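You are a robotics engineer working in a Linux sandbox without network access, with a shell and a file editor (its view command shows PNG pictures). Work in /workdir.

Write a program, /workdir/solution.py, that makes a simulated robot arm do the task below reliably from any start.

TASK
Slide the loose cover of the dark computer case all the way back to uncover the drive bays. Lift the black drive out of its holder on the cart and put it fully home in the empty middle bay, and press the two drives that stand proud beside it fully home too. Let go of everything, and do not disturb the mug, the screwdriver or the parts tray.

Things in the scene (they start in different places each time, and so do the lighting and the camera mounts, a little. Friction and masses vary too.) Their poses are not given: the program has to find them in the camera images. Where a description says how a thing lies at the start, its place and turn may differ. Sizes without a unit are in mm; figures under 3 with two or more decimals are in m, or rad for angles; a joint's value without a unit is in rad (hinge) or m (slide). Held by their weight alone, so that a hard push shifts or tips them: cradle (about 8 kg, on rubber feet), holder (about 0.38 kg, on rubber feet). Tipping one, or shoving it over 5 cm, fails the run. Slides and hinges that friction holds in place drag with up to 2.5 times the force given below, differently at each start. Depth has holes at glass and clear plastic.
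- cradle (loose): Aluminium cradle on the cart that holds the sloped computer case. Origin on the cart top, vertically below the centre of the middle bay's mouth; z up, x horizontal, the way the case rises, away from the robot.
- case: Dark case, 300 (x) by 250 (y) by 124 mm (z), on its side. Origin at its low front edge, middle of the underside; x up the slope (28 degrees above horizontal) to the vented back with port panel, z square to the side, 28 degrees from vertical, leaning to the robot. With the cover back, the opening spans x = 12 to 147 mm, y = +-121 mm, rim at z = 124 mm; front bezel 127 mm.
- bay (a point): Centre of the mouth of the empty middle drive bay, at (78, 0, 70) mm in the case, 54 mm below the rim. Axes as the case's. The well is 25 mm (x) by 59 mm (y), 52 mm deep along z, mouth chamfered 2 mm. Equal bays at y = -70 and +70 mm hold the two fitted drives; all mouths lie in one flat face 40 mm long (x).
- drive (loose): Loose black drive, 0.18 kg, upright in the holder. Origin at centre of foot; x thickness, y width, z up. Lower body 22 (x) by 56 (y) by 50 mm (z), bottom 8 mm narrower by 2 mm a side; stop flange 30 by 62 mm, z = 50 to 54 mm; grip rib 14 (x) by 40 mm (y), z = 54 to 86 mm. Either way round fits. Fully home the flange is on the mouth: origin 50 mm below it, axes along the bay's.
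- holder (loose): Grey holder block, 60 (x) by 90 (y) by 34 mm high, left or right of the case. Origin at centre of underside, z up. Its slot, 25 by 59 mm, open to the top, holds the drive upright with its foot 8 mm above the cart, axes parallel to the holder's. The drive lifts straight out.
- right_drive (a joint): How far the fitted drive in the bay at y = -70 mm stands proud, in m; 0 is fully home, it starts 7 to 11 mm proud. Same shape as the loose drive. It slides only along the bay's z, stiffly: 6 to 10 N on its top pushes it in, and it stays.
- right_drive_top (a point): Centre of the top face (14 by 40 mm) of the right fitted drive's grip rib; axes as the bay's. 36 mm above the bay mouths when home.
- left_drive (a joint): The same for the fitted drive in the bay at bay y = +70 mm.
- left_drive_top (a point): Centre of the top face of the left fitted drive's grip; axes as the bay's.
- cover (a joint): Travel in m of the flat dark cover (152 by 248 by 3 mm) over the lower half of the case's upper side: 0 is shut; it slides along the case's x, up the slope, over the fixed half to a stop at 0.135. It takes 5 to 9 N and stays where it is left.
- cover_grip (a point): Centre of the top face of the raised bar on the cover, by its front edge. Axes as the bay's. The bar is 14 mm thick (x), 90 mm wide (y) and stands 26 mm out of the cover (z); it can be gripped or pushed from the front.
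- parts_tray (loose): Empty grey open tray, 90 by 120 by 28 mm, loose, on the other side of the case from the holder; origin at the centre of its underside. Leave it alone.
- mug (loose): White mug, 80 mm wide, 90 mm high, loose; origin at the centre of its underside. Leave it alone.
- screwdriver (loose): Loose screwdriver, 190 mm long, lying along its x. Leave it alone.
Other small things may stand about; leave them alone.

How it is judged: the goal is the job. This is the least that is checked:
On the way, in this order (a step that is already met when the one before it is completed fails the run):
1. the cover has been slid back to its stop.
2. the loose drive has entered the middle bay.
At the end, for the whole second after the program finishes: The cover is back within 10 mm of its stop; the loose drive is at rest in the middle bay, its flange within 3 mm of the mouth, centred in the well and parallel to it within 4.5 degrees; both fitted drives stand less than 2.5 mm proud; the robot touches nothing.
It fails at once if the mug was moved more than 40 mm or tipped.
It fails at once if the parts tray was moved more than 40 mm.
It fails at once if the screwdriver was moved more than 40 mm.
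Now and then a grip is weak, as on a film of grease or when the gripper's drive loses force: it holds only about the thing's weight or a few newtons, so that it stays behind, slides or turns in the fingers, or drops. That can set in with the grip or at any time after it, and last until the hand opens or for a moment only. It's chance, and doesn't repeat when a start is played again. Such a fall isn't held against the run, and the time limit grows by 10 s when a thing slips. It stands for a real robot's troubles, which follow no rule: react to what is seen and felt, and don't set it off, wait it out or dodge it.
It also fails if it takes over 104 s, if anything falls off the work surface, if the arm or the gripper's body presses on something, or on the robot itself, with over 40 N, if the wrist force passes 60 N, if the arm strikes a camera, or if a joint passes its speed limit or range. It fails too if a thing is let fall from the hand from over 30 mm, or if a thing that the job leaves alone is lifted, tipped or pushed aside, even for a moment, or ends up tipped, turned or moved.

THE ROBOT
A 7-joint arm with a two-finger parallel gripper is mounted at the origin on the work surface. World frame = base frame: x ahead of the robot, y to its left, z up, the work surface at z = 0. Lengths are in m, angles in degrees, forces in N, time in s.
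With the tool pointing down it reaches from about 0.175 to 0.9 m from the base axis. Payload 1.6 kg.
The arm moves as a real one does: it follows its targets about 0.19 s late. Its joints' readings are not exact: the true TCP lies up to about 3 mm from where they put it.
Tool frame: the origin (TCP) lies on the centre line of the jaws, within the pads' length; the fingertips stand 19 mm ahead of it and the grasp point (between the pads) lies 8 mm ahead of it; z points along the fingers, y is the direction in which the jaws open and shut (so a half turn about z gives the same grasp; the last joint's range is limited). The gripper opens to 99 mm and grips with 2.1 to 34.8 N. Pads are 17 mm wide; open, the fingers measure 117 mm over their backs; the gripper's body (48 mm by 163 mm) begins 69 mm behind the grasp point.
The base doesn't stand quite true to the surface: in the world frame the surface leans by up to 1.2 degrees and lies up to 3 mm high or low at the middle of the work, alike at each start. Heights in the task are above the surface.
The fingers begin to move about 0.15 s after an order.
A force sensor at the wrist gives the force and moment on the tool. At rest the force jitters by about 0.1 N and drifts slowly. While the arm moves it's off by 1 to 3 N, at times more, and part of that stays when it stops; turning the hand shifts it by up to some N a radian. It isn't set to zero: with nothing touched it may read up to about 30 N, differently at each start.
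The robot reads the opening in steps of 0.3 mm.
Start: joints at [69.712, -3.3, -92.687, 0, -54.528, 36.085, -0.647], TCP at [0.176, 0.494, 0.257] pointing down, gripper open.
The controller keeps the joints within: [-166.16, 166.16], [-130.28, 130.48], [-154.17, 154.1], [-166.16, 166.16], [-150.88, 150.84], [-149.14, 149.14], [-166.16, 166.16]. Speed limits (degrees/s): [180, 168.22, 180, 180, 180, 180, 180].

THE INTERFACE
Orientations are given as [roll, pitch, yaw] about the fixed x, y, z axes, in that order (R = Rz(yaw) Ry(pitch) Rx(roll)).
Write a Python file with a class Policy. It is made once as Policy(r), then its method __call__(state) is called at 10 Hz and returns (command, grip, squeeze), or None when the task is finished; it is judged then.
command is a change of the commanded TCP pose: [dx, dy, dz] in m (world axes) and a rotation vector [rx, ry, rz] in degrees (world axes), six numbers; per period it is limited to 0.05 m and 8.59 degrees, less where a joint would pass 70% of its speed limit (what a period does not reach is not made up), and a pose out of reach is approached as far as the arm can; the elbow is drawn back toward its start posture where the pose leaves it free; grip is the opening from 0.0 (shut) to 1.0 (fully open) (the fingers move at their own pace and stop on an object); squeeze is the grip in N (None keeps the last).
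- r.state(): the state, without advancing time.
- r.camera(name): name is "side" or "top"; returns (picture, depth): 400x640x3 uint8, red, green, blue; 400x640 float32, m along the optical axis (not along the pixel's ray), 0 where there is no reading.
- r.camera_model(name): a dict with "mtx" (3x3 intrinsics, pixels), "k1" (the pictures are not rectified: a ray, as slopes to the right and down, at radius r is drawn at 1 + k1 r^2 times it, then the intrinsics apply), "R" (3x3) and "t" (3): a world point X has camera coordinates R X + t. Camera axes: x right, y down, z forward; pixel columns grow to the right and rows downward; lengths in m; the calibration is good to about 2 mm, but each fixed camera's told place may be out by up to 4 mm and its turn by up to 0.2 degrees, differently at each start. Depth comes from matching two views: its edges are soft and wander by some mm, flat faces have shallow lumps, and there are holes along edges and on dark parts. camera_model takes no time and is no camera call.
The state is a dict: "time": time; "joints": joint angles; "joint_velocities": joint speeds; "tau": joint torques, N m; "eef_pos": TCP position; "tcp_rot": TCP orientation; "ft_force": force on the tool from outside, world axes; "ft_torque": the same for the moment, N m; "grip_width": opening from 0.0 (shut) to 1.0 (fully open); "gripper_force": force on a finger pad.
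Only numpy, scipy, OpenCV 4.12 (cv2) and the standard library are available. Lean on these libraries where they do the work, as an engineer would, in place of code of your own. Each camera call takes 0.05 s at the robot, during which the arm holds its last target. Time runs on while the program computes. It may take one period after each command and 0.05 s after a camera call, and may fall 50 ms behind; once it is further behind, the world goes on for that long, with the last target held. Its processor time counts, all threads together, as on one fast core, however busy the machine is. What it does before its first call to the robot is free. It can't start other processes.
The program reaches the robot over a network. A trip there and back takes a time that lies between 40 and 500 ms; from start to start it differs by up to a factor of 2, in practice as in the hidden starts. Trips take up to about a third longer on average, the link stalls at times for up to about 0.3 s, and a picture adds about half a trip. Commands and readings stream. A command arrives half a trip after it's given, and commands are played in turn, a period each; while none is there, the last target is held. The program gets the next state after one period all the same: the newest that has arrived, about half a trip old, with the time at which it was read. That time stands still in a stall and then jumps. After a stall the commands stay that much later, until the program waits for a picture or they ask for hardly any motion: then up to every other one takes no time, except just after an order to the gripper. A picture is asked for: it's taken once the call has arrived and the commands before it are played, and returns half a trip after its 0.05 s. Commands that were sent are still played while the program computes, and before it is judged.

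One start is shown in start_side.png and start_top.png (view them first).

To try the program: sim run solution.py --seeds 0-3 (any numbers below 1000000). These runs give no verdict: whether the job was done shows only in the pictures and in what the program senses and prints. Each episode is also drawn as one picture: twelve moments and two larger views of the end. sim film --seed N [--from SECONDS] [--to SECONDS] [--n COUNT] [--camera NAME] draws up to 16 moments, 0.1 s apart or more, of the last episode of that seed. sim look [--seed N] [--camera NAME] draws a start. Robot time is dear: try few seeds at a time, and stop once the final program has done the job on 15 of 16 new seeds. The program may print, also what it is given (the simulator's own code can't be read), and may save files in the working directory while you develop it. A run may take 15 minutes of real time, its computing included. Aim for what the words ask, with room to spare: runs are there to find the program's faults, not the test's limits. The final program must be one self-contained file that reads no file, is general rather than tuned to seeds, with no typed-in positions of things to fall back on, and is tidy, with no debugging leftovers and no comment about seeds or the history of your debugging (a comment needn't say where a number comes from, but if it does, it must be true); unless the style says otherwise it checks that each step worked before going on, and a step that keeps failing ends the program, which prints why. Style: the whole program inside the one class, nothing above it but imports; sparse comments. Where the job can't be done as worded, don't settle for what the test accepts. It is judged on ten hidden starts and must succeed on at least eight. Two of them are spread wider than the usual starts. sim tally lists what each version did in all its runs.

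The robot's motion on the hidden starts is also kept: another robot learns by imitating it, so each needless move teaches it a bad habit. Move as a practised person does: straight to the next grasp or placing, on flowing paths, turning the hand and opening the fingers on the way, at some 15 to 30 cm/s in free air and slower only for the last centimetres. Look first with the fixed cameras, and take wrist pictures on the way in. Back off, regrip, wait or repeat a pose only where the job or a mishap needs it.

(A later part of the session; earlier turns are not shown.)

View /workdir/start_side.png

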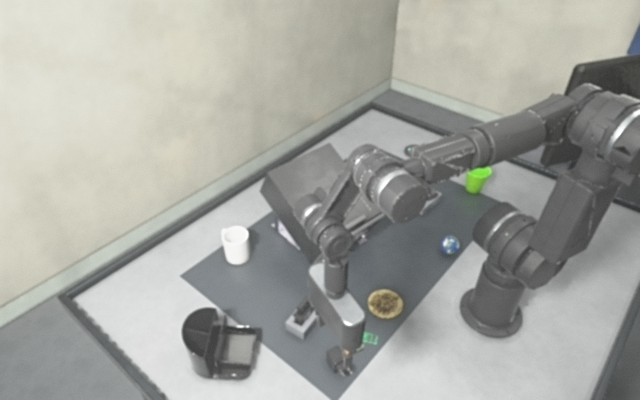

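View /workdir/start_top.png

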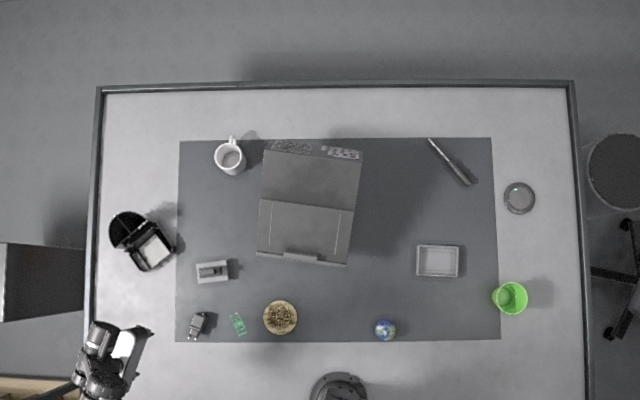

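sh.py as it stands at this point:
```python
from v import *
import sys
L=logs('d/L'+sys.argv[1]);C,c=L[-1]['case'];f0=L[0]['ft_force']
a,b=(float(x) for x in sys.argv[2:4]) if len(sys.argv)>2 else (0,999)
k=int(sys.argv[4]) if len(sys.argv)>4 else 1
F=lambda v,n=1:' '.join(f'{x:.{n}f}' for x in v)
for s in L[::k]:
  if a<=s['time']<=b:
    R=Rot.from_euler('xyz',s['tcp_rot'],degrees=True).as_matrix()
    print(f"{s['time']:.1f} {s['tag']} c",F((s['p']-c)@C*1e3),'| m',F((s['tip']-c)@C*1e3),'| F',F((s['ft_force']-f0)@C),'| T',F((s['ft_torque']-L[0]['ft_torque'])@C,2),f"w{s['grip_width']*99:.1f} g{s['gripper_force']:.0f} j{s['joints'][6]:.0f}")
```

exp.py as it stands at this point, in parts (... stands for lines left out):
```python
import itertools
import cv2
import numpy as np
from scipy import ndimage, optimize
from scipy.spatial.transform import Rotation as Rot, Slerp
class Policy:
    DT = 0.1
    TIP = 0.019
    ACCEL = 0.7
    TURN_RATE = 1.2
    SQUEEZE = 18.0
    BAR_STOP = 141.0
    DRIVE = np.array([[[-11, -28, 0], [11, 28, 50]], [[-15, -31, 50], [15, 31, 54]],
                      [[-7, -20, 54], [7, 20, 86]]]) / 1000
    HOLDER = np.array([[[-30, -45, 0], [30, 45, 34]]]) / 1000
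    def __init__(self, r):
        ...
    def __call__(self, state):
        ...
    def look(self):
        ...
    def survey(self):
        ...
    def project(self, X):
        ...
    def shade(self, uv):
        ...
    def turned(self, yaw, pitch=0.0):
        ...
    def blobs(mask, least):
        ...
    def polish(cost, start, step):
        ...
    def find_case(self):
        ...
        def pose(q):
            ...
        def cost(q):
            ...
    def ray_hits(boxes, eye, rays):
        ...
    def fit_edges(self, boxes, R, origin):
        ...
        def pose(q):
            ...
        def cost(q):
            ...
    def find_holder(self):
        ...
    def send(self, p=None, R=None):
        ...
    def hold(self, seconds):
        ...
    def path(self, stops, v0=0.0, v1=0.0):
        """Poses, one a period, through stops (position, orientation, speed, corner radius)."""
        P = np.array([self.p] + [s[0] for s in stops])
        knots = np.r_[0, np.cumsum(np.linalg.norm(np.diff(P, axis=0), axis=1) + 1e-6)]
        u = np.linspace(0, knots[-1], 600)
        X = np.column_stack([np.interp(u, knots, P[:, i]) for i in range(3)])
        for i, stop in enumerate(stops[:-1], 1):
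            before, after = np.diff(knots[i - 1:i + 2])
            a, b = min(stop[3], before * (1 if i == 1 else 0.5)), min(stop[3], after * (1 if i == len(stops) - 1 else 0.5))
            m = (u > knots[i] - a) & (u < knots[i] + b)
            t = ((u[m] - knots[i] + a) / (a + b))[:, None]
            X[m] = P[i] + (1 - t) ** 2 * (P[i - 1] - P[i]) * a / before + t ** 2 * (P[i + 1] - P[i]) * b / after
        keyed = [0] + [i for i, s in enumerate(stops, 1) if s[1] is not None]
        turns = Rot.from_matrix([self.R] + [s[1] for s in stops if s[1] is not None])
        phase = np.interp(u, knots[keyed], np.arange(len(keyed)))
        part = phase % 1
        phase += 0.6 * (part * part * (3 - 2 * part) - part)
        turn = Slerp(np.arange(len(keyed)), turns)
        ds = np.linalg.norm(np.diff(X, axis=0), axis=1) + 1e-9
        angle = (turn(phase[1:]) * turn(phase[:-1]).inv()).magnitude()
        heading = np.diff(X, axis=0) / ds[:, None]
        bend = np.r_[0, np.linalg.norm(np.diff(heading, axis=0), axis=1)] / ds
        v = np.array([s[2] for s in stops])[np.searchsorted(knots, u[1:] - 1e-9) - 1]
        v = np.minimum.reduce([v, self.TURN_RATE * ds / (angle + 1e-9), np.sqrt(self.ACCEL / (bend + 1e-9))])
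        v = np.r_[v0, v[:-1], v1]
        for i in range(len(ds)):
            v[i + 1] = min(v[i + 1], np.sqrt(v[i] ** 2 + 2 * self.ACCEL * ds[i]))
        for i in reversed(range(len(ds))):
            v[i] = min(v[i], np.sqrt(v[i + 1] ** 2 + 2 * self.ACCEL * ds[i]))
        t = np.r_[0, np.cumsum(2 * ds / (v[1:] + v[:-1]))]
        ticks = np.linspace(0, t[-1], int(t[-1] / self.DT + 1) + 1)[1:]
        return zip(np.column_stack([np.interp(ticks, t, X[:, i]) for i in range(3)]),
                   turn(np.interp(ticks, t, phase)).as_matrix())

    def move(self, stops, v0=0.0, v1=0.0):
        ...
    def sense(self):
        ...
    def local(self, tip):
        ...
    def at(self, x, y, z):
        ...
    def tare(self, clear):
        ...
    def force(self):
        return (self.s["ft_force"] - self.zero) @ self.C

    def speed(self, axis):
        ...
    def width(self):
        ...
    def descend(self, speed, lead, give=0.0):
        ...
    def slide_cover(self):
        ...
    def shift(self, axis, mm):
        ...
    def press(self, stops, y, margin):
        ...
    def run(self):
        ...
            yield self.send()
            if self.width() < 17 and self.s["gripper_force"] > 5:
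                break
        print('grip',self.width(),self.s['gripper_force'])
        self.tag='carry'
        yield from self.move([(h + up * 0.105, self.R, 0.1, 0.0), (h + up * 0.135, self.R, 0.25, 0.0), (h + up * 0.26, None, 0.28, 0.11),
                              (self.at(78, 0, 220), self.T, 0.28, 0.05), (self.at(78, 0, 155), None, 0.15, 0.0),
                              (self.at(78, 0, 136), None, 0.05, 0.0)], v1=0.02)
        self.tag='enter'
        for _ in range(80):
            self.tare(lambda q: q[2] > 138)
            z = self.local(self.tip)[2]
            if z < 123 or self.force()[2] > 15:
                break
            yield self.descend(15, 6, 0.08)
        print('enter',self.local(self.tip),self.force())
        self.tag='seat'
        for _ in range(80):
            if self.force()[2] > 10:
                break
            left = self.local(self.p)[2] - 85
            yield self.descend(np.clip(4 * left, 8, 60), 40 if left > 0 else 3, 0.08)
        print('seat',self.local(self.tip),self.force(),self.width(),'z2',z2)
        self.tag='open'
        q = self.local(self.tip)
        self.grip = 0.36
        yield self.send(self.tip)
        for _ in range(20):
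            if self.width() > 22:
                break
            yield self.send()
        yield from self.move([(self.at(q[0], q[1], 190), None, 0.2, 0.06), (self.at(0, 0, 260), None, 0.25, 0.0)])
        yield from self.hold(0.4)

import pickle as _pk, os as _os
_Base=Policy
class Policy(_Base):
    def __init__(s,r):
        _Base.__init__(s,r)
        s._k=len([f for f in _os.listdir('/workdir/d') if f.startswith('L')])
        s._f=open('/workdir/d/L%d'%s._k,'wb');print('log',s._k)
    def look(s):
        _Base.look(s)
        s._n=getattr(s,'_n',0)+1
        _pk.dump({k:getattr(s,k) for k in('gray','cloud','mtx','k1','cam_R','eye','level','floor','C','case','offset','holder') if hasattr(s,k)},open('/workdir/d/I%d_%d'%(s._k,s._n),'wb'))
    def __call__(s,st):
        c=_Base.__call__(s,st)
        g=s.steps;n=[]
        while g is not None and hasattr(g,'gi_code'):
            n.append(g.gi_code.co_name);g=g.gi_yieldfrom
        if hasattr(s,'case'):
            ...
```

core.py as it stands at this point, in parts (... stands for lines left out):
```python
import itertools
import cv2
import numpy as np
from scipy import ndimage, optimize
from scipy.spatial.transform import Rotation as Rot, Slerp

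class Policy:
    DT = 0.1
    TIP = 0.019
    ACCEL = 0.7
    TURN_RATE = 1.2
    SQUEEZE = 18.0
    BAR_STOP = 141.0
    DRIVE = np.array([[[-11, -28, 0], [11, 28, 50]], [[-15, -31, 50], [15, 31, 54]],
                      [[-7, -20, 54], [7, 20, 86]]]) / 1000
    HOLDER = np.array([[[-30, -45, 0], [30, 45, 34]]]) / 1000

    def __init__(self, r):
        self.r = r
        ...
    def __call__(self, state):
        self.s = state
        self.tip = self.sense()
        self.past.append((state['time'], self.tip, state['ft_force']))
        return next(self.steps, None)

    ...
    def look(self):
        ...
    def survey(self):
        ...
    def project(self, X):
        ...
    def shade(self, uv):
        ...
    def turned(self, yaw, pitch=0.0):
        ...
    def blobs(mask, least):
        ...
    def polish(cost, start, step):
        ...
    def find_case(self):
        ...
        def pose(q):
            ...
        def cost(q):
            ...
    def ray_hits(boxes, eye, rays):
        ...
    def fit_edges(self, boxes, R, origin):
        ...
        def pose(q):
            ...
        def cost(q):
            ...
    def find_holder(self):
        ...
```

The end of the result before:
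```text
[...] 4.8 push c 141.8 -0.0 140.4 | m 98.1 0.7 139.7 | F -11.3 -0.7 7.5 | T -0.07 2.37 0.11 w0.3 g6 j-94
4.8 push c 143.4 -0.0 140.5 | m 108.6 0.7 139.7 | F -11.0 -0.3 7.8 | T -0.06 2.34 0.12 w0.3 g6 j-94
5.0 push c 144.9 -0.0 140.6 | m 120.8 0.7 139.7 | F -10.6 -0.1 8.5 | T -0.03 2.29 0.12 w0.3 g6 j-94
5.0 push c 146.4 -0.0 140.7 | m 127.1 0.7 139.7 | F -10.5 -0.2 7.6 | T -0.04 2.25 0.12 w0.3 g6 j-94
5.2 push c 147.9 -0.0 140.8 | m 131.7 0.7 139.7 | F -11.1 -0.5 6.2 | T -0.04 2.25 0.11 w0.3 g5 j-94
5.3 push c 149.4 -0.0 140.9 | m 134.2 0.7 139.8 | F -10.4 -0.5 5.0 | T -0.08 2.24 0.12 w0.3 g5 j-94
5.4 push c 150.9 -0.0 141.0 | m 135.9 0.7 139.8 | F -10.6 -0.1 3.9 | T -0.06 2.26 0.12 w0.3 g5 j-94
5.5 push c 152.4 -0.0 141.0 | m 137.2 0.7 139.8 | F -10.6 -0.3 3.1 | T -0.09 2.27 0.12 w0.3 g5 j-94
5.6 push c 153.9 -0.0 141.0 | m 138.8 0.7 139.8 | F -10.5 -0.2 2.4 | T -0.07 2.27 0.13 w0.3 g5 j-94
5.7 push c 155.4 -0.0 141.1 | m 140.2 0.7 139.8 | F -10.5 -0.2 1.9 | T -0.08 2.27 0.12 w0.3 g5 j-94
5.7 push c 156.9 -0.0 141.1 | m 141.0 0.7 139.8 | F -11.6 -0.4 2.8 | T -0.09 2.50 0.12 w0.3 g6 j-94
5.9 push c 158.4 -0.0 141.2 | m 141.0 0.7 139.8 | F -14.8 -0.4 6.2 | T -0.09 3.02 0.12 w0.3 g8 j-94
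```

```bash
cd /workdir; python3 - <<'E'
s=open('mot.txt').read()
s=s.replace("""        keyed = [0] + [i for i, s in enumerate(stops, 1) if s[1] is not None]
        turns = Rot.from_matrix([self.R] + [s[1] for s in stops if s[1] is not None])
        phase = np.interp(u, knots[keyed], np.arange(len(keyed)))
""","""        keys = [(0.0, self.R)] + [(k, s[1]) for k, s in zip(knots[1:], stops) if s[1] is not None]
        keys.append((knots[-1] + 1, keys[-1][1]))
        phase = np.interp(u, [k for k, _ in keys], np.arange(len(keys)))
""").replace("Slerp(np.arange(len(keyed)), turns)","Slerp(np.arange(len(keys)), Rot.from_matrix([R for _, R in keys]))")
open('mot.txt','w').write(s)
E
cat core.py mot.txt task.txt wrap.txt > exp.py; sim run exp.py --seeds 0;python3 sh.py 1 5.8 99
```

```text
seed 0: ran (22.1 s, 0.08 s of it while the program computed)
  peaks (forces smoothed over 0.04 s; joint_speed as a share of its limit): {'wrist_N': 40.41, 'joint_speed': 0.41}
  printed:
    log 1
    stop 140.98752052947285 [-17.37834816   0.07185936   9.41238486] [140.98752053   0.8091352  139.73304985]
    press 104.93352546563412 [-5.31815656 -2.97290671 30.00659176]
    press 106.20763658670408 [-5.61495198  3.90002598 28.33011527]
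    grip 14.011016949152541 17.949268519878387
    enter [ 78.44820979   0.32620379 137.35932654] [-3.85772003 -0.10496822 20.65406321]
    seat [ 78.44820979   0.32620379 137.35932654] [-3.85772003 -0.10496822 20.65406321] 14.011016949152541 z2 106.20763658670408
seed 0 drawn, picture: /workdir/pics/film_16_0.png
1 run
5.9 to c 145.1 -0.0 141.8 | m 141.0 0.8 140.8 | F -20.3 -0.5 12.2 | T -0.09 3.98 0.12 w0.3 g11 j-93
6.0 to c 131.3 0.6 141.3 | m 141.0 0.8 140.8 | F -22.4 -0.3 14.1 | T -0.11 4.36 0.12 w0.3 g12 j-93
6.1 to c 121.2 6.4 141.1 | m 141.0 0.8 140.7 | F -22.9 -0.4 16.2 | T -0.10 4.46 0.13 w0.3 g12 j-93
6.2 to c 112.6 18.5 141.1 | m 141.0 0.8 140.8 | F -17.3 -0.0 12.7 | T -0.00 3.47 0.12 w0.3 g9 j-93
6.3 to c 101.8 34.6 141.1 | m 140.9 0.7 140.9 | F -6.8 0.7 1.9 | T 0.11 1.55 0.13 w0.3 g3 j-93
6.4 to c 91.0 50.7 141.1 | m 138.4 1.5 141.7 | F 0.3 -0.4 0.1 | T -0.05 0.43 0.13 w0.3 g0 j-93
6.5 to c 82.6 63.2 140.1 | m 127.7 6.3 142.4 | F -1.0 -0.5 -0.1 | T -0.05 0.47 0.12 w0.3 g0 j-92
6.6 to c 78.5 69.2 135.8 | m 119.3 14.0 142.3 | F -0.5 -0.6 0.2 | T -0.04 0.45 0.12 w0.3 g0 j-91
6.7 to c 78.0 70.0 128.2 | m 108.3 28.4 142.0 | F 0.8 -0.1 -0.1 | T -0.04 0.45 0.11 w0.3 g0 j-88
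6.8 to c 78.0 70.0 122.1 | m 97.2 44.5 141.9 | F -0.5 -0.2 -0.1 | T -0.01 0.47 0.12 w0.3 g0 j-85
6.9 to c 78.0 70.0 118.2 | m 89.4 56.4 141.3 | F 0.3 0.4 0.7 | T -0.00 0.47 0.12 w0.3 g0 j-83
7.0 to c 78.0 70.0 114.3 | m 83.2 65.5 138.2 | F -0.4 0.3 0.2 | T 0.00 0.49 0.12 w0.3 g0 j-81
7.1 to c 78.0 70.0 111.1 | m 81.1 68.7 133.0 | F -0.1 0.4 0.3 | T -0.02 0.46 0.12 w0.3 g0 j-80
7.2 press c 78.0 70.0 111.1 | m 79.5 69.5 127.3 | F 0.1 0.6 0.5 | T -0.01 0.46 0.13 w0.3 g0 j-80
7.3 press c 78.0 70.0 111.1 | m 78.1 69.6 120.9 | F -0.3 -0.0 -0.3 | T -0.02 0.46 0.11 w0.3 g0 j-80
7.4 press c 78.0 70.0 111.1 | m 78.0 69.8 116.6 | F -0.7 -0.1 10.7 | T -0.04 0.62 0.12 w0.3 g5 j-80
7.5 press c 78.0 70.0 110.6 | m 78.0 69.8 114.2 | F -1.8 -0.8 10.3 | T -0.21 0.85 0.12 w0.3 g5 j-80
7.6 press c 78.0 70.0 109.6 | m 78.1 69.8 112.7 | F -2.1 -1.1 10.3 | T -0.26 0.89 0.12 w0.3 g5 j-80
7.7 press c 78.0 70.0 108.7 | m 78.1 69.8 112.3 | F -2.2 -1.1 10.4 | T -0.29 0.91 0.15 w0.3 g5 j-80
7.8 press c 78.0 70.0 108.5 | m 78.1 69.8 112.1 | F -2.5 -1.2 10.3 | T -0.31 0.97 0.15 w0.3 g5 j-80
7.9 press c 78.0 70.0 108.2 | m 78.1 69.9 111.8 | F -2.4 -1.5 10.6 | T -0.35 0.98 0.13 w0.3 g5 j-80
8.0 press c 78.0 70.0 107.4 | m 78.1 69.9 111.0 | F -2.6 -2.0 10.5 | T -0.41 0.95 0.13 w0.3 g5 j-79
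8.1 press c 78.0 70.0 106.7 | m 78.1 69.9 110.3 | F -2.2 -1.8 10.4 | T -0.44 0.93 0.14 w0.3 g5 j-79
8.2 press c 78.0 70.0 106.1 | m 78.1 69.9 109.7 | F -2.2 -2.2 10.6 | T -0.48 0.92 0.14 w0.3 g5 j-79
8.3 press c 78.0 70.0 105.8 | m 78.1 69.9 109.4 | F -2.3 -2.5 10.5 | T -0.52 0.92 0.13 w0.3 g5 j-79
8.4 press c 78.0 70.0 105.2 | m 78.1 69.9 108.8 | F -2.3 -2.7 10.8 | T -0.53 0.93 0.14 w0.3 g5 j-79
8.5 press c 78.0 70.0 104.5 | m 78.1 69.9 108.1 | F -2.2 -2.6 10.6 | T -0.52 0.92 0.14 w0.3 g5 j-79
8.6 press c 78.0 70.0 103.9 | m 78.1 69.9 107.5 | F -2.3 -2.5 10.5 | T -0.52 0.92 0.14 w0.3 g5 j-79
8.7 press c 78.0 70.0 103.4 | m 78.1 69.9 107.0 | F -2.4 -2.6 10.6 | T -0.52 0.92 0.13 w0.3 g5 j-79
8.8 press c 78.0 70.0 102.9 | m 78.1 69.9 106.5 | F -2.2 -2.5 10.5 | T -0.53 0.93 0.14 w0.3 g5 j-79
8.9 press c 78.0 70.0 102.6 | m 78.1 69.9 106.2 | F -3.3 -2.4 20.7 | T -0.51 1.14 0.14 w0.3 g10 j-79
9.0 press c 78.0 70.0 102.4 | m 78.1 69.9 106.1 | F -4.6 -2.5 26.5 | T -0.52 1.45 0.14 w0.3 g13 j-79
9.1 to c 78.0 70.0 105.7 | m 78.2 69.9 106.0 | F -5.4 -2.6 30.3 | T -0.52 1.62 0.12 w0.3 g15 j-79
9.2 to c 78.0 70.0 115.8 | m 78.2 69.9 105.9 | F -6.4 -2.5 34.9 | T -0.51 1.82 0.13 w0.3 g17 j-79
9.3 to c 78.0 68.3 127.5 | m 78.2 70.0 105.8 | F -7.0 -2.4 37.9 | T -0.51 1.97 0.14 w0.3 g19 j-79
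9.4 to c 78.0 61.7 133.1 | m 78.2 69.9 105.9 | F -6.6 -2.3 34.3 | T -0.49 1.88 0.12 w0.3 g17 j-79
9.4 to c 78.0 48.8 134.3 | m 78.2 69.9 106.3 | F -4.0 -2.3 11.4 | T -0.47 1.24 0.13 w0.3 g6 j-79
9.6 to c 78.0 29.0 134.6 | m 77.5 69.6 112.2 | F 0.3 -0.1 -0.4 | T -0.02 0.48 0.12 w0.3 g0 j-80
9.7 to c 78.0 4.7 134.9 | m 78.0 69.2 120.6 | F 0.2 0.1 0.1 | T -0.01 0.46 0.13 w0.3 g0 j-80
9.8 to c 78.0 -19.8 135.3 | m 79.0 66.4 128.1 | F -0.3 0.4 0.2 | T -0.00 0.47 0.12 w0.3 g0 j-81
9.9 to c 78.0 -42.7 135.6 | m 79.8 59.4 132.4 | F -0.4 0.6 0.4 | T 0.01 0.46 0.12 w0.3 g0 j-82
10.0 to c 78.0 -59.1 135.7 | m 79.9 43.4 134.6 | F -1.2 1.4 -0.1 | T 0.01 0.47 0.13 w0.3 g0 j-85
10.1 to c 78.0 -68.3 132.9 | m 79.6 27.4 135.1 | F -0.5 1.1 -0.1 | T -0.01 0.47 0.13 w0.3 g0 j-89
10.2 to c 78.0 -70.0 127.1 | m 79.3 1.0 135.5 | F -0.5 1.0 0.4 | T -0.03 0.44 0.12 w0.3 g0 j-94
10.3 to c 78.0 -70.0 121.0 | m 78.7 -20.2 135.7 | F -0.6 -0.6 0.0 | T -0.05 0.47 0.12 w0.3 g0 j-98
10.4 to c 78.0 -70.0 117.1 | m 78.2 -42.3 136.0 | F -0.5 -0.1 -0.2 | T -0.04 0.47 0.12 w0.3 g0 j-103
10.5 to c 78.0 -70.0 113.2 | m 78.4 -55.0 135.3 | F 0.2 -0.3 0.2 | T -0.04 0.45 0.12 w0.3 g0 j-105
10.6 to c 78.0 -70.0 109.3 | m 78.3 -65.1 131.7 | F -0.0 -0.2 0.4 | T -0.06 0.45 0.12 w0.3 g0 j-107
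10.7 to c 78.0 -70.0 106.0 | m 78.1 -67.5 127.8 | F 0.5 -0.4 0.3 | T -0.04 0.47 0.12 w0.3 g0 j-108
10.8 press c 78.0 -70.0 106.0 | m 77.9 -68.4 122.0 | F -0.4 -0.3 0.4 | T -0.03 0.44 0.11 w0.3 g0 j-108
10.9 press c 78.0 -70.0 106.0 | m 78.1 -68.9 117.4 | F -0.9 0.9 5.6 | T 0.17 0.65 0.12 w0.3 g3 j-108
11.0 press c 78.0 -70.0 106.0 | m 78.2 -69.0 113.5 | F -1.4 2.1 4.9 | T 0.36 0.70 0.10 w0.3 g3 j-108
11.1 press c 78.0 -70.0 106.0 | m 78.2 -69.0 110.3 | F -1.7 2.3 4.7 | T 0.44 0.73 0.11 w0.3 g3 j-108
11.2 press c 78.0 -70.0 105.0 | m 78.2 -69.1 107.9 | F -1.5 2.9 4.8 | T 0.54 0.65 0.10 w0.3 g2 j-108
11.3 press c 78.0 -70.0 104.0 | m 78.2 -69.1 106.9 | F -1.5 3.3 4.8 | T 0.63 0.68 0.11 w0.3 g2 j-108
11.4 press c 78.0 -70.0 103.1 | m 78.2 -69.1 106.7 | F -1.8 3.6 4.9 | T 0.67 0.72 0.10 w0.3 g2 j-108
11.5 press c 78.0 -70.0 103.0 | m 78.2 -69.1 106.7 | F -1.7 3.9 5.6 | T 0.72 0.75 0.10 w0.3 g3 j-108
11.6 press c 78.0 -70.0 102.7 | m 78.2 -69.1 106.5 | F -2.7 4.0 15.0 | T 0.72 0.99 0.09 w0.3 g7 j-108
11.7 press c 78.0 -70.0 102.4 | m 78.3 -69.1 106.3 | F -4.6 3.7 23.2 | T 0.68 1.37 0.10 w0.3 g12 j-108
11.8 fetch c 78.0 -70.0 105.9 | m 78.3 -69.1 106.2 | F -5.7 3.6 28.7 | T 0.65 1.64 0.11 w0.3 g14 j-108
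11.9 fetch c 78.0 -70.0 116.2 | m 78.4 -69.2 106.1 | F -7.1 3.5 34.1 | T 0.65 1.93 0.10 w0.3 g17 j-108
12.0 fetch c 77.9 -70.5 133.4 | m 78.4 -69.2 106.0 | F -7.5 3.5 37.0 | T 0.63 2.06 0.10 w0.3 g19 j-108
12.1 fetch c 76.8 -75.6 150.4 | m 78.4 -69.2 106.0 | F -7.7 3.4 37.3 | T 0.59 2.10 0.10 w0.3 g19 j-108
12.2 fetch c 74.6 -85.7 162.0 | m 78.3 -69.1 106.4 | F -4.8 2.2 11.8 | T 0.41 1.41 0.12 w0.3 g6 j-108
12.3 fetch c 71.1 -101.7 169.2 | m 78.8 -69.6 109.7 | F 0.0 0.1 -0.8 | T -0.02 0.42 0.13 w0.3 g0 j-108
12.4 fetch c 66.0 -125.1 172.9 | m 76.9 -69.4 118.0 | F -0.8 0.4 -0.9 | T -0.01 0.46 0.13 w0.3 g0 j-108
12.5 fetch c 60.1 -152.0 176.7 | m 77.4 -72.8 136.4 | F -0.6 1.2 0.2 | T 0.00 0.45 0.13 w4.7 g0 j-109
12.6 fetch c 54.3 -178.9 180.5 | m 77.7 -78.0 149.6 | F -0.2 1.3 0.3 | T 0.02 0.45 0.11 w23.4 g0 j-110
12.7 fetch c 48.4 -205.8 184.4 | m 76.0 -89.9 162.6 | F -0.6 0.1 0.3 | T 0.00 0.44 0.12 w42.0 g0 j-113
12.8 fetch c 42.1 -232.7 187.3 | m 72.9 -105.3 169.8 | F -0.5 0.8 -0.2 | T 0.01 0.41 0.13 w44.0 g0 j-116
12.9 fetch c 34.1 -258.9 186.8 | m 67.3 -130.9 175.6 | F -0.7 0.0 0.1 | T -0.01 0.38 0.11 w44.4 g0 j-121
13.0 fetch c 25.4 -278.8 181.6 | m 62.2 -154.2 179.0 | F -0.1 -0.5 0.4 | T -0.03 0.34 0.10 w44.7 g0 j-125
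13.1 fetch c 17.1 -290.8 172.5 | m 56.4 -180.6 182.3 | F 0.7 0.3 -0.0 | T -0.04 0.28 0.09 w44.7 g0 j-130
13.2 fetch c 8.5 -296.9 159.7 | m 51.0 -205.1 185.0 | F 0.1 0.2 0.7 | T -0.03 0.19 0.09 w44.7 g0 j-133
13.3 fetch c -0.8 -297.7 142.7 | m 43.1 -236.0 186.7 | F -0.4 -0.2 -0.3 | T -0.07 0.15 0.06 w44.7 g0 j-137
13.4 fetch c -10.1 -297.7 125.2 | m 35.1 -259.4 184.6 | F 0.1 -0.5 0.2 | T -0.08 0.10 0.05 w44.7 g0 j-140
13.5 fetch c -17.5 -297.7 111.2 | m 28.0 -274.5 179.5 | F -0.5 -0.2 1.1 | T -0.09 0.06 0.05 w44.7 g0 j-142
13.6 fetch c -21.8 -297.7 103.2 | m 19.7 -286.0 171.3 | F -0.8 -0.3 0.5 | T -0.09 0.06 0.07 w44.7 g0 j-144
13.7 fetch c -25.0 -297.7 97.1 | m 9.5 -293.8 157.2 | F 0.1 -0.2 0.4 | T -0.09 0.04 0.05 w44.7 g0 j-145
13.8 fetch c -28.3 -297.7 90.9 | m -0.0 -295.9 141.9 | F -0.3 -0.4 0.8 | T -0.05 0.04 0.04 w44.7 g0 j-145
13.9 fetch c -31.6 -297.7 84.8 | m -10.0 -296.2 125.0 | F -0.8 -0.3 -0.1 | T -0.07 0.03 0.02 w44.7 g0 j-145
14.0 fetch c -34.8 -297.7 78.7 | m -16.6 -296.4 113.6 | F -0.6 -0.1 0.9 | T -0.05 0.04 0.03 w44.7 g0 j-145
14.1 fetch c -36.4 -297.7 75.6 | m -21.1 -296.8 104.8 | F -0.4 0.1 0.8 | T -0.06 0.03 0.03 w44.7 g0 j-145
14.2 grip c -36.4 -297.7 75.6 | m -24.4 -297.4 97.4 | F -0.5 -0.2 0.3 | T -0.06 0.03 0.03 w44.7 g0 j-145
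14.3 grip c -36.4 -297.7 75.6 | m -27.7 -297.6 91.1 | F -0.3 0.2 0.4 | T -0.07 0.03 0.03 w44.7 g0 j-145
14.4 grip c -36.4 -297.7 75.6 | m -31.3 -297.6 84.9 | F -0.3 -0.3 0.2 | T -0.07 0.03 0.03 w44.7 g0 j-145
14.5 grip c -36.4 -297.7 75.6 | m -34.5 -297.5 79.9 | F -0.5 0.1 0.2 | T -0.06 0.02 0.04 w44.7 g0 j-145
14.6 grip c -36.4 -297.7 75.6 | m -36.0 -297.4 77.4 | F -0.7 0.0 -0.1 | T -0.07 0.04 0.03 w44.7 g0 j-145
14.7 grip c -36.4 -297.7 75.6 | m -36.0 -297.6 76.7 | F -0.6 -0.1 0.1 | T -0.06 0.04 0.03 w40.0 g0 j-145
14.8 grip c -36.4 -297.7 75.6 | m -35.7 -297.7 76.5 | F -0.2 -0.4 0.6 | T -0.13 0.22 0.06 w17.7 g1 j-145
14.9 carry c -34.9 -297.7 78.6 | m -35.6 -297.7 76.4 | F 0.1 -0.3 2.5 | T -0.07 0.12 0.07 w14.0 g18 j-145
15.0 carry c -30.6 -297.7 86.7 | m -35.6 -297.7 76.4 | F 0.5 -0.1 3.8 | T -0.04 0.20 0.05 w14.0 g18 j-145
15.1 carry c -26.0 -297.7 95.4 | m -35.6 -297.7 76.4 | F 1.1 -0.2 5.6 | T -0.07 0.25 0.05 w14.0 g18 j-145
15.2 carry c -21.3 -297.7 104.0 | m -35.6 -297.7 76.4 | F 0.8 -0.5 4.0 | T -0.11 0.17 0.08 w14.0 g18 j-145
15.3 carry c -15.2 -297.7 115.5 | m -35.9 -297.4 76.8 | F -1.4 -0.1 -2.2 | T -0.05 0.00 0.04 w14.0 g18 j-145
15.4 carry c -5.9 -297.7 133.0 | m -34.9 -296.6 80.7 | F -1.5 -1.1 -2.7 | T -0.21 -0.03 0.11 w14.0 g18 j-145
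15.5 carry c 6.3 -297.7 156.1 | m -30.3 -296.7 88.3 | F -1.7 -0.1 -1.3 | T -0.05 0.05 0.02 w14.0 g18 j-145
15.6 carry c 18.9 -297.7 179.7 | m -25.0 -297.0 96.5 | F -1.3 -0.7 -1.9 | T -0.06 0.01 0.04 w14.0 g18 j-145
15.7 carry c 29.0 -296.2 198.3 | m -19.1 -296.8 107.4 | F -1.4 -0.2 -2.5 | T -0.06 0.02 0.02 w14.0 g18 j-145
15.8 carry c 37.3 -289.1 212.4 | m -13.1 -296.8 119.4 | F -1.5 0.4 -2.5 | T -0.05 0.05 0.03 w14.0 g18 j-145
15.9 carry c 44.7 -276.1 223.1 | m -2.5 -297.1 138.8 | F -1.4 0.1 -2.8 | T -0.06 0.04 0.04 w14.0 g18 j-145
16.0 carry c 51.3 -255.4 230.7 | m 6.7 -297.5 155.0 | F -1.7 0.4 -2.2 | T -0.06 0.06 0.04 w14.0 g18 j-145
16.1 carry c 56.6 -228.8 234.3 | m 20.0 -297.6 178.7 | F -0.5 -0.5 -1.4 | T -0.07 0.07 0.05 w14.0 g18 j-145
16.2 carry c 60.2 -201.5 234.4 | m 30.9 -294.4 198.4 | F -1.2 -0.9 -1.2 | T -0.11 0.14 0.07 w14.0 g18 j-144
16.3 carry c 62.7 -174.1 232.6 | m 40.1 -285.4 213.9 | F -0.8 -1.5 -1.5 | T -0.12 0.20 0.08 w14.0 g18 j-143
16.4 carry c 65.1 -146.8 230.7 | m 45.5 -275.4 222.1 | F -1.2 -1.8 -1.6 | T -0.13 0.23 0.10 w14.0 g18 j-142
16.5 carry c 67.5 -119.4 228.7 | m 52.8 -252.3 231.0 | F -1.3 -0.5 -2.0 | T -0.09 0.29 0.09 w14.0 g18 j-139
16.6 carry c 69.9 -92.1 226.7 | m 58.0 -227.5 235.1 | F -1.8 -0.3 -1.5 | T -0.07 0.35 0.08 w14.0 g18 j-136
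16.7 carry c 72.3 -64.8 224.7 | m 62.2 -198.7 236.0 | F -2.2 0.3 -1.0 | T -0.05 0.40 0.09 w14.0 g18 j-132
16.8 carry c 74.7 -38.0 222.3 | m 64.8 -173.8 235.0 | F -1.5 0.1 -1.3 | T -0.07 0.45 0.11 w14.0 g18 j-128
16.9 carry c 76.4 -17.8 216.0 | m 67.2 -146.5 233.3 | F -0.6 -0.5 -2.0 | T -0.07 0.49 0.11 w14.0 g18 j-124
17.0 carry c 77.5 -5.9 206.4 | m 70.0 -116.3 231.2 | F -1.0 -0.3 -1.8 | T -0.04 0.52 0.11 w14.0 g18 j-119
17.1 carry c 78.0 -0.5 193.7 | m 71.5 -98.2 229.9 | F -0.6 -0.9 -1.7 | T -0.04 0.56 0.11 w14.0 g18 j-116
17.2 carry c 78.0 -0.0 179.0 | m 73.6 -66.6 227.5 | F -1.3 0.5 -1.2 | T 0.02 0.62 0.11 w14.0 g18 j-109
17.3 carry c 78.0 -0.0 164.6 | m 76.0 -42.0 224.2 | F -0.7 0.4 -1.5 | T 0.03 0.62 0.12 w14.0 g18 j-104
17.4 carry c 78.0 -0.0 155.1 | m 78.0 -21.4 217.5 | F -1.4 0.3 -2.0 | T 0.05 0.65 0.12 w14.0 g18 j-99
17.5 carry c 78.0 0.0 150.1 | m 79.3 -8.6 207.2 | F -1.3 0.9 -2.1 | T 0.04 0.66 0.13 w14.0 g18 j-96
17.6 carry c 78.0 -0.0 145.2 | m 80.0 -3.4 195.4 | F -1.2 0.7 -1.8 | T 0.02 0.67 0.11 w14.0 g18 j-95
17.7 carry c 78.0 0.0 140.2 | m 79.2 -1.4 178.7 | F -1.7 0.4 -1.6 | T -0.01 0.66 0.13 w14.0 g18 j-94
17.8 carry c 78.0 0.0 136.0 | m 77.4 -0.9 164.9 | F -1.1 -0.2 -2.1 | T -0.01 0.67 0.11 w14.0 g18 j-94
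17.9 enter c 78.0 0.0 136.0 | m 76.9 -0.6 156.4 | F -1.2 0.4 -2.4 | T -0.00 0.68 0.12 w14.0 g18 j-94
18.0 enter c 78.0 0.0 136.0 | m 77.9 -0.3 150.3 | F -1.3 0.3 -1.7 | T -0.01 0.66 0.12 w14.0 g18 j-94
18.1 enter c 78.0 0.0 136.0 | m 78.8 -0.0 145.6 | F -1.2 -0.1 -1.4 | T -0.01 0.66 0.12 w14.0 g18 j-94
18.2 enter c 78.0 0.0 136.0 | m 78.8 0.1 142.1 | F -1.2 0.0 -2.2 | T -0.01 0.66 0.12 w14.0 g18 j-94
18.3 enter c 78.0 0.0 134.5 | m 78.0 0.3 137.9 | F -1.0 -0.0 -2.1 | T -0.02 0.67 0.12 w14.0 g18 j-94
18.4 enter c 78.0 0.0 133.0 | m 78.1 0.3 137.5 | F -2.9 -0.1 10.0 | T -0.02 1.06 0.12 w14.0 g18 j-94
18.5 enter c 77.9 0.0 131.5 | m 78.3 0.3 137.5 | F -3.5 -0.4 10.1 | T -0.04 1.21 0.11 w14.0 g18 j-94
18.6 enter c 77.8 0.0 131.5 | m 78.3 0.3 137.5 | F -3.7 -0.3 10.4 | T -0.04 1.27 0.10 w14.0 g18 j-94
18.7 open c 78.4 0.3 137.4 | m 78.4 0.3 137.4 | F -5.0 -0.1 18.6 | T -0.00 1.51 0.11 w14.0 g18 j-94
18.8 open c 78.4 0.3 137.4 | m 78.7 0.3 137.2 | F -6.8 0.1 31.0 | T 0.03 1.95 0.11 w14.0 g18 j-94
18.9 open c 78.4 0.3 137.4 | m 79.3 0.4 137.0 | F -7.8 0.3 40.5 | T 0.03 2.22 0.12 w14.0 g18 j-94
19.0 open c 78.4 0.3 137.4 | m 79.8 0.3 136.8 | F -7.6 0.1 39.1 | T 0.02 2.17 0.13 w14.0 g18 j-94
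19.1 open c 78.4 0.3 137.4 | m 80.5 0.3 137.0 | F -2.4 -0.4 1.1 | T -0.05 0.79 0.11 w16.0 g1 j-94
19.2 open c 78.4 0.3 140.7 | m 80.5 0.5 137.0 | F -2.0 0.1 0.2 | T -0.02 0.63 0.13 w32.4 g0 j-94
19.3 open c 77.7 0.3 150.8 | m 79.9 0.6 137.4 | F -0.6 0.1 -0.1 | T -0.03 0.49 0.13 w35.4 g0 j-94
19.4 open c 74.5 0.3 167.3 | m 79.4 0.7 137.6 | F -0.6 0.0 -0.1 | T -0.02 0.49 0.11 w35.7 g0 j-94
19.5 open c 67.8 0.3 185.8 | m 79.2 0.7 137.7 | F -0.5 -0.0 -0.3 | T -0.01 0.48 0.12 w35.7 g0 j-94
19.6 open c 55.9 0.2 205.7 | m 78.5 0.8 138.7 | F 0.0 0.1 -0.5 | T -0.03 0.47 0.11 w35.7 g0 j-94
19.7 open c 39.8 0.2 224.2 | m 76.8 1.2 144.3 | F -0.5 -0.2 -0.9 | T -0.02 0.48 0.12 w35.7 g0 j-94
19.8 open c 22.6 0.1 239.8 | m 75.6 1.3 154.7 | F -0.1 -0.0 -0.6 | T -0.02 0.46 0.12 w35.7 g0 j-94
19.9 open c 10.1 0.0 251.0 | m 72.6 1.1 172.1 | F -0.3 -0.5 -0.1 | T -0.02 0.43 0.12 w35.7 g0 j-94
20.0 open c 2.5 0.0 257.8 | m 65.8 0.7 188.9 | F 0.4 -0.4 -0.2 | T -0.02 0.42 0.13 w35.7 g0 j-94
20.1 open c -0.0 -0.0 260.0 | m 53.1 0.4 209.5 | F 0.5 -0.4 -0.5 | T -0.03 0.44 0.12 w35.7 g0 j-94
20.2 open c -0.0 -0.0 260.0 | m 38.5 0.3 227.3 | F -0.0 -0.0 0.7 | T -0.02 0.46 0.11 w35.7 g0 j-95
20.3 open c -0.0 -0.0 260.0 | m 26.8 0.2 239.9 | F -0.1 -0.5 -0.0 | T -0.03 0.49 0.13 w35.7 g0 j-95
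20.4 open c -0.0 -0.0 260.0 | m 14.8 0.2 252.1 | F -0.3 0.0 0.2 | T -0.02 0.50 0.13 w35.7 g0 j-95
20.5 open c -0.0 -0.0 260.0 | m 8.4 0.1 258.2 | F -0.5 0.1 0.4 | T -0.01 0.48 0.12 w35.7 g0 j-95
20.6 open c -0.0 -0.0 260.0 | m 4.1 0.3 260.6 | F -0.0 0.2 0.1 | T -0.02 0.48 0.14 w35.7 g0 j-95
```

View /workdir/pics/film_16_0.png

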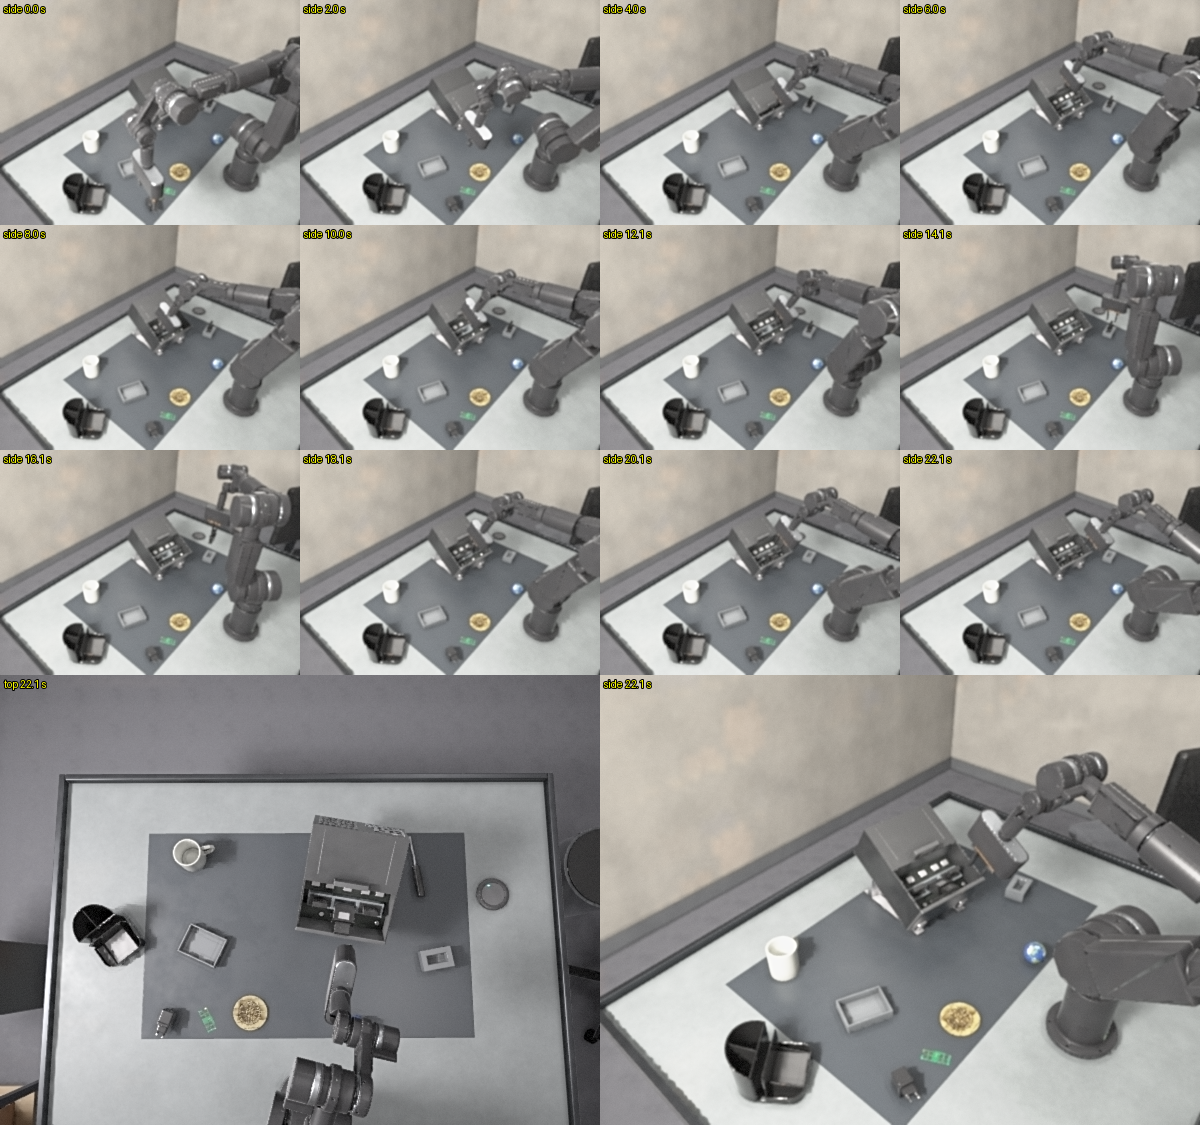

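```bash
cd /workdir; python3 -c "
import cv2,numpy as np
a=cv2.imread('pics/film_16_0.png')
f=lambda b:cv2.convertScaleAbs(cv2.resize(b,None,fx=6,fy=6,interpolation=cv2.INTER_CUBIC),alpha=1.7,beta=-20)
cv2.imwrite('a.png',np.hstack([f(a[830:960,280:420]),f(a[815:945,860:1000])]))"; sim film --seed 0 --from 17.8 --to 19.8 --n 6 --camera side
```

View /workdir/a.png

```text
picture: /workdir/pics/part_0_0.png
```

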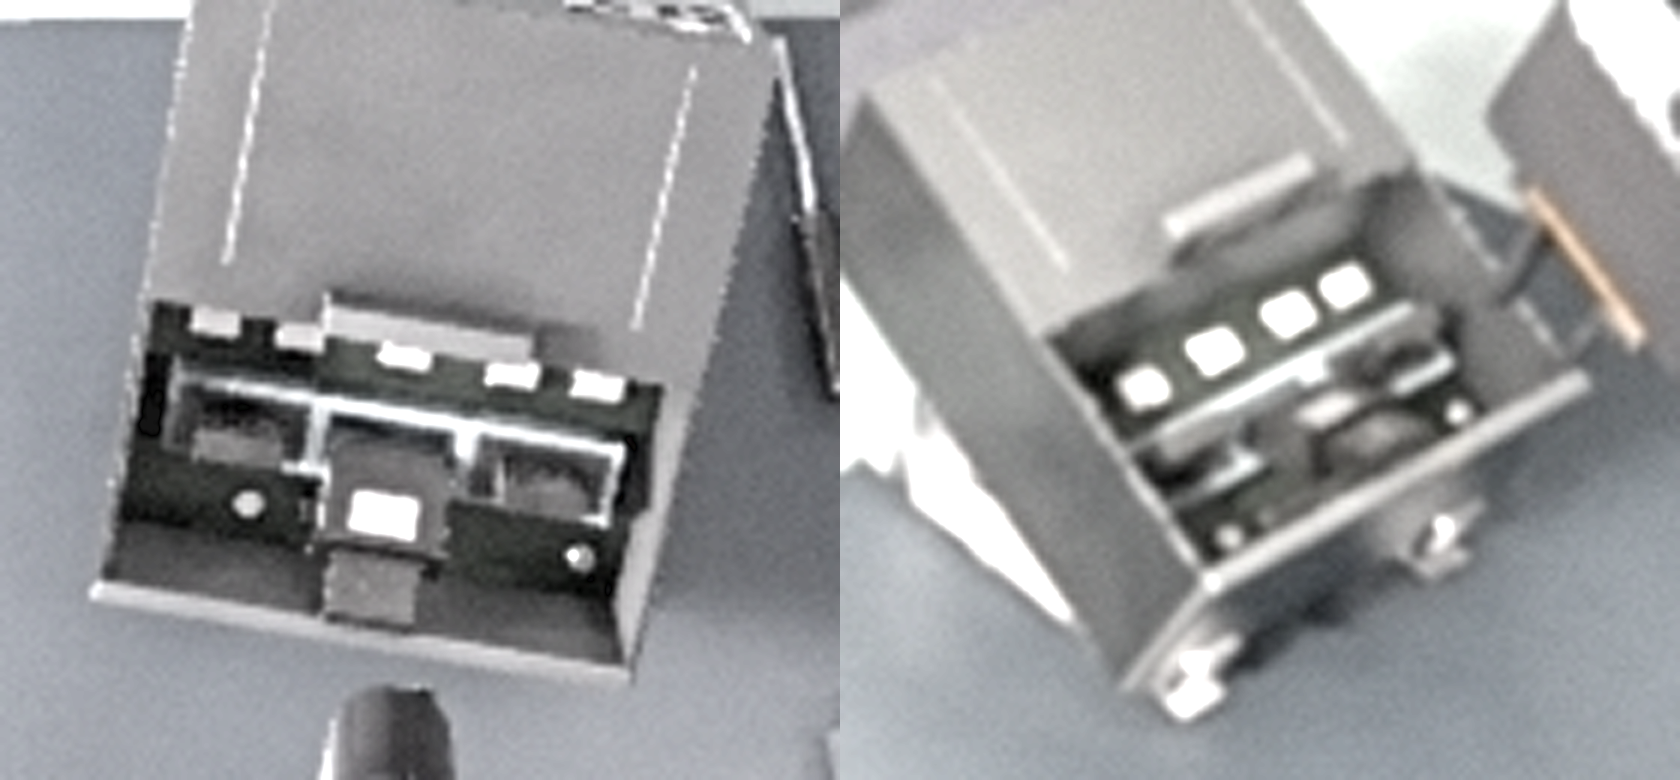

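```bash
cd /workdir; python3 - <<'E'
s=open('core.py').read()
s=s.replace("BAR_STOP = 141.0","BAR_STOP = 146.0").replace("state['ft_force']))","np.r_[state['ft_force'], state['ft_torque']]))")
open('core.py','w').write(s)
s=open('task.txt').read()
s=s.replace('return (self.s["ft_force"] - self.zero) @ self.C','return (self.s["ft_force"] - self.zero[:3]) @ self.C')
a=s.index("        self.tag='enter'");b=s.index("        self.tag='open'")
s=s[:a]+'''        self.tag='enter'
        for _ in range(150):
            self.tare(lambda q: q[2] > 139)
            z = self.local(self.tip)[2]
            f=self.force()
            if z < 121:
                break
            if f[2]>15 and self.speed(2)<2.5:
                m=(self.s['ft_torque']-self.zero[3:])@self.C
                rx,ry=(-.263*f[0]-m[1])/f[2]*1000,(m[0]-.263*f[1])/f[2]*1000
                print('blocked',self.local(self.tip),f,rx,ry)
                q=self.local(self.tip)
                d=[0,-4*np.sign(ry)] if abs(ry)>12 else [-3.5*np.sign(rx),0]
                yield from self.move([(self.at(q[0],q[1],q[2]+2),None,.03,0),(self.at(q[0]+d[0],q[1]+d[1],q[2]+2),None,.03,0)])
                yield from self.hold(.5)
                continue
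            yield self.descend(12, 4.5, 0.08)
        else: return
        print('enter',self.local(self.tip),self.force())
        self.tag='wig'
        q=self.local(self.tip)
        yield from self.move([(self.at(q[0],q[1],97),None,.04,0)])
        for d in ([6,0],[-6,0],[0,0],[0,7],[0,-7],[0,0]):
            yield from self.move([(self.at(q[0]+d[0],q[1]+d[1],97),None,.04,0)])
            if d!=[0,0]:
                yield from self.hold(.6)
                print('wig',self.local(self.tip).round(1),self.force().round(1),((self.s['ft_torque']-self.zero[3:])@self.C).round(3))
        self.tag='seat'
        self.squeeze=8
        yield from self.hold(.4)
        for _ in range(80):
            if self.force()[2] > 8:
                break
            left = self.local(self.p)[2] - 87
            yield self.descend(np.clip(4 * left, 8, 60), 40 if left > 0 else 3.5, 0.08)
        print('seat',self.local(self.tip),self.force(),self.width(),'z2',z2)
'''+s[b:]
s=s.replace("self.at(78, 0, 136)","self.at(78, 0, 138)").replace("        yield from self.hold(0.4)\n","        yield from self.hold(0.4)\n        self.look()\n")
open('task.txt','w').write(s)
E
cat core.py mot.txt task.txt wrap.txt > exp.py; sim run exp.py --seeds 0-3
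```

```text
seed 0: ran (33.5 s, 0.1 s of it while the program computed)
  peaks (forces smoothed over 0.04 s; joint_speed as a share of its limit): {'wrist_N': 41.13, 'joint_speed': 0.41}
  printed:
    log 5
    stop 140.97575535280035 [-15.51045989   0.33810563   8.11649846] [140.97575535   0.80551937 139.72548965]
    press 105.1616722928817 [-5.10304299 -2.55364526 29.77894937]
    press 106.12122058228789 [-6.5130506   3.44719006 32.7706333 ]
    grip 14.011016949152541 18.831793069839478
    enter [ 78.34800699   0.27854557 120.37830354] [0.40053361 0.03437363 0.40698775]
    wig [84.6  0.8 97.4] [0.1 0.3 0.3] [ 0.001 -0.01   0.012]
    wig [72.9  0.6 97.4] [0.2 0.1 0.4] [-0.001 -0.011  0.005]
    wig [78.5  7.6 97.3] [ 0.4 -0.2  0.3] [ 0.007 -0.013 -0.003]
    wig [78.8 -5.9 97.5] [0.2 0.1 0.3] [ 0.001 -0.013  0.015]
    seat [79.51039834  0.64087646 71.76184442] [-2.02089798  0.11110985  9.14344445] 0.3335956416464891 z2 106.12122058228789
seed 1: ran (32.11 s, 0.15 s of it while the program computed)
  peaks (forces smoothed over 0.04 s; joint_speed as a share of its limit): {'wrist_N': 36.67, 'joint_speed': 0.38}
  printed:
    log 3
    stop 146.59075195621648 [-16.1811146    2.82948118   9.76765545] [146.59075196   1.0750878  139.87067196]
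    press 105.869071664727 [-6.12026414 -1.72872659 31.02671772]
    press 106.4679348810139 [-6.80457664  3.34819465 29.83243064]
    grip 14.344612590799033 17.406530678272247
    enter [ 79.66737347   4.73055234 120.91079712] [-3.1058658   8.32684404 21.7878915 ]
    wig [79.9  5.6 96.1] [-7.4  3.8  6.5] [0.937 1.583 0.025]
    wig [76.1  5.3 97.7] [2.6 4.3 1.6] [ 0.953 -0.559  0.104]
    wig [77.1  6.6 96.7] [ -1.7 -13.8   3. ] [-2.63   0.367  0.07 ]
    wig [79.3 -0.7 97.1] [-1.7  5.1  1.2] [1.143 0.419 0.047]
    seat [79.04926453  1.00329105 80.76199721] [-1.53050827 -4.93163899  8.56899657] 14.011016949152541 z2 106.4679348810139
seed 2: ran (30.7 s, 0.18 s of it while the program computed)
  peaks (forces smoothed over 0.04 s; joint_speed as a share of its limit): {'wrist_N': 40.83, 'joint_speed': 0.25}
  printed:
    log 2
    stop 139.7626114984275 [-19.42565919   2.86802567  11.21638874] [139.7626115   -0.43202923 139.159994  ]
    press 107.06727272894645 [-6.18962655 -1.55740574 29.83569849]
    press 106.35072938577106 [-6.48231648 -0.11886146 32.31123779]
    grip 14.011016949152541 17.974010109901428
    enter [ 78.18201856   0.37268761 120.1777543 ] [-0.25314626  0.03392434  0.14958089]
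    wig [79.5 -0.4 96.2] [-8.5  1.   1.9] [ 0.198  1.801 -0.054]
    wig [75.5  1.5 98.1] [ 3.5 -0.4  0.8] [-0.065 -0.738 -0.038]
    wig [76.   4.5 96.7] [ 1.4 -7.7  2.1] [-1.58  -0.305 -0.022]
    wig [78.9 -3.7 97.8] [-1.3  6.9  2.3] [ 1.472  0.344 -0.028]
    seat [78.83831525  1.08063338 85.94260397] [-3.99491741  0.43173148 13.75613416] 14.011016949152541 z2 106.35072938577106
seed 3: ran (30.09 s, 0.08 s of it while the program computed)
  peaks (forces smoothed over 0.04 s; joint_speed as a share of its limit): {'wrist_N': 37.53, 'joint_speed': 0.34}
  printed:
    log 4
    stop 144.18116265905985 [-15.67960554   2.90102977   9.45138122] [144.18116266   0.89497887 139.80228158]
    press 105.83694688594385 [-5.78969279 -1.36982685 29.58436311]
    press 105.55967417682571 [-5.57201041  1.0175339  28.89997888]
    grip 14.011016949152541 17.919772267341614
    enter [ 78.3700029    0.37846129 120.22614756] [ 0.08511951 -0.1435252   0.3608857 ]
    wig [79.6  0.  96.3] [-7.6  0.4  1.8] [0.11  1.638 0.06 ]
    wig [75.7  1.  98. ] [ 3.  -0.3  0.8] [-0.036 -0.652  0.053]
    wig [76.3  4.8 96.9] [ 1.5 -8.6  2.5] [-1.779 -0.329  0.058]
    wig [78.1 -4.  97.5] [-1.   8.1  2.7] [ 1.659  0.184 -0.005]
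    seat [78.94622729  0.98091144 86.01014603] [-2.08467211  2.00929012  8.67050678] 14.011016949152541 z2 105.55967417682571
seed 0 drawn, picture: /workdir/pics/film_20_0.png
seed 1 drawn, picture: /workdir/pics/film_20_1.png
seed 2 drawn, picture: /workdir/pics/film_20_2.png
seed 3 drawn, picture: /workdir/pics/film_20_3.png
4 run
```

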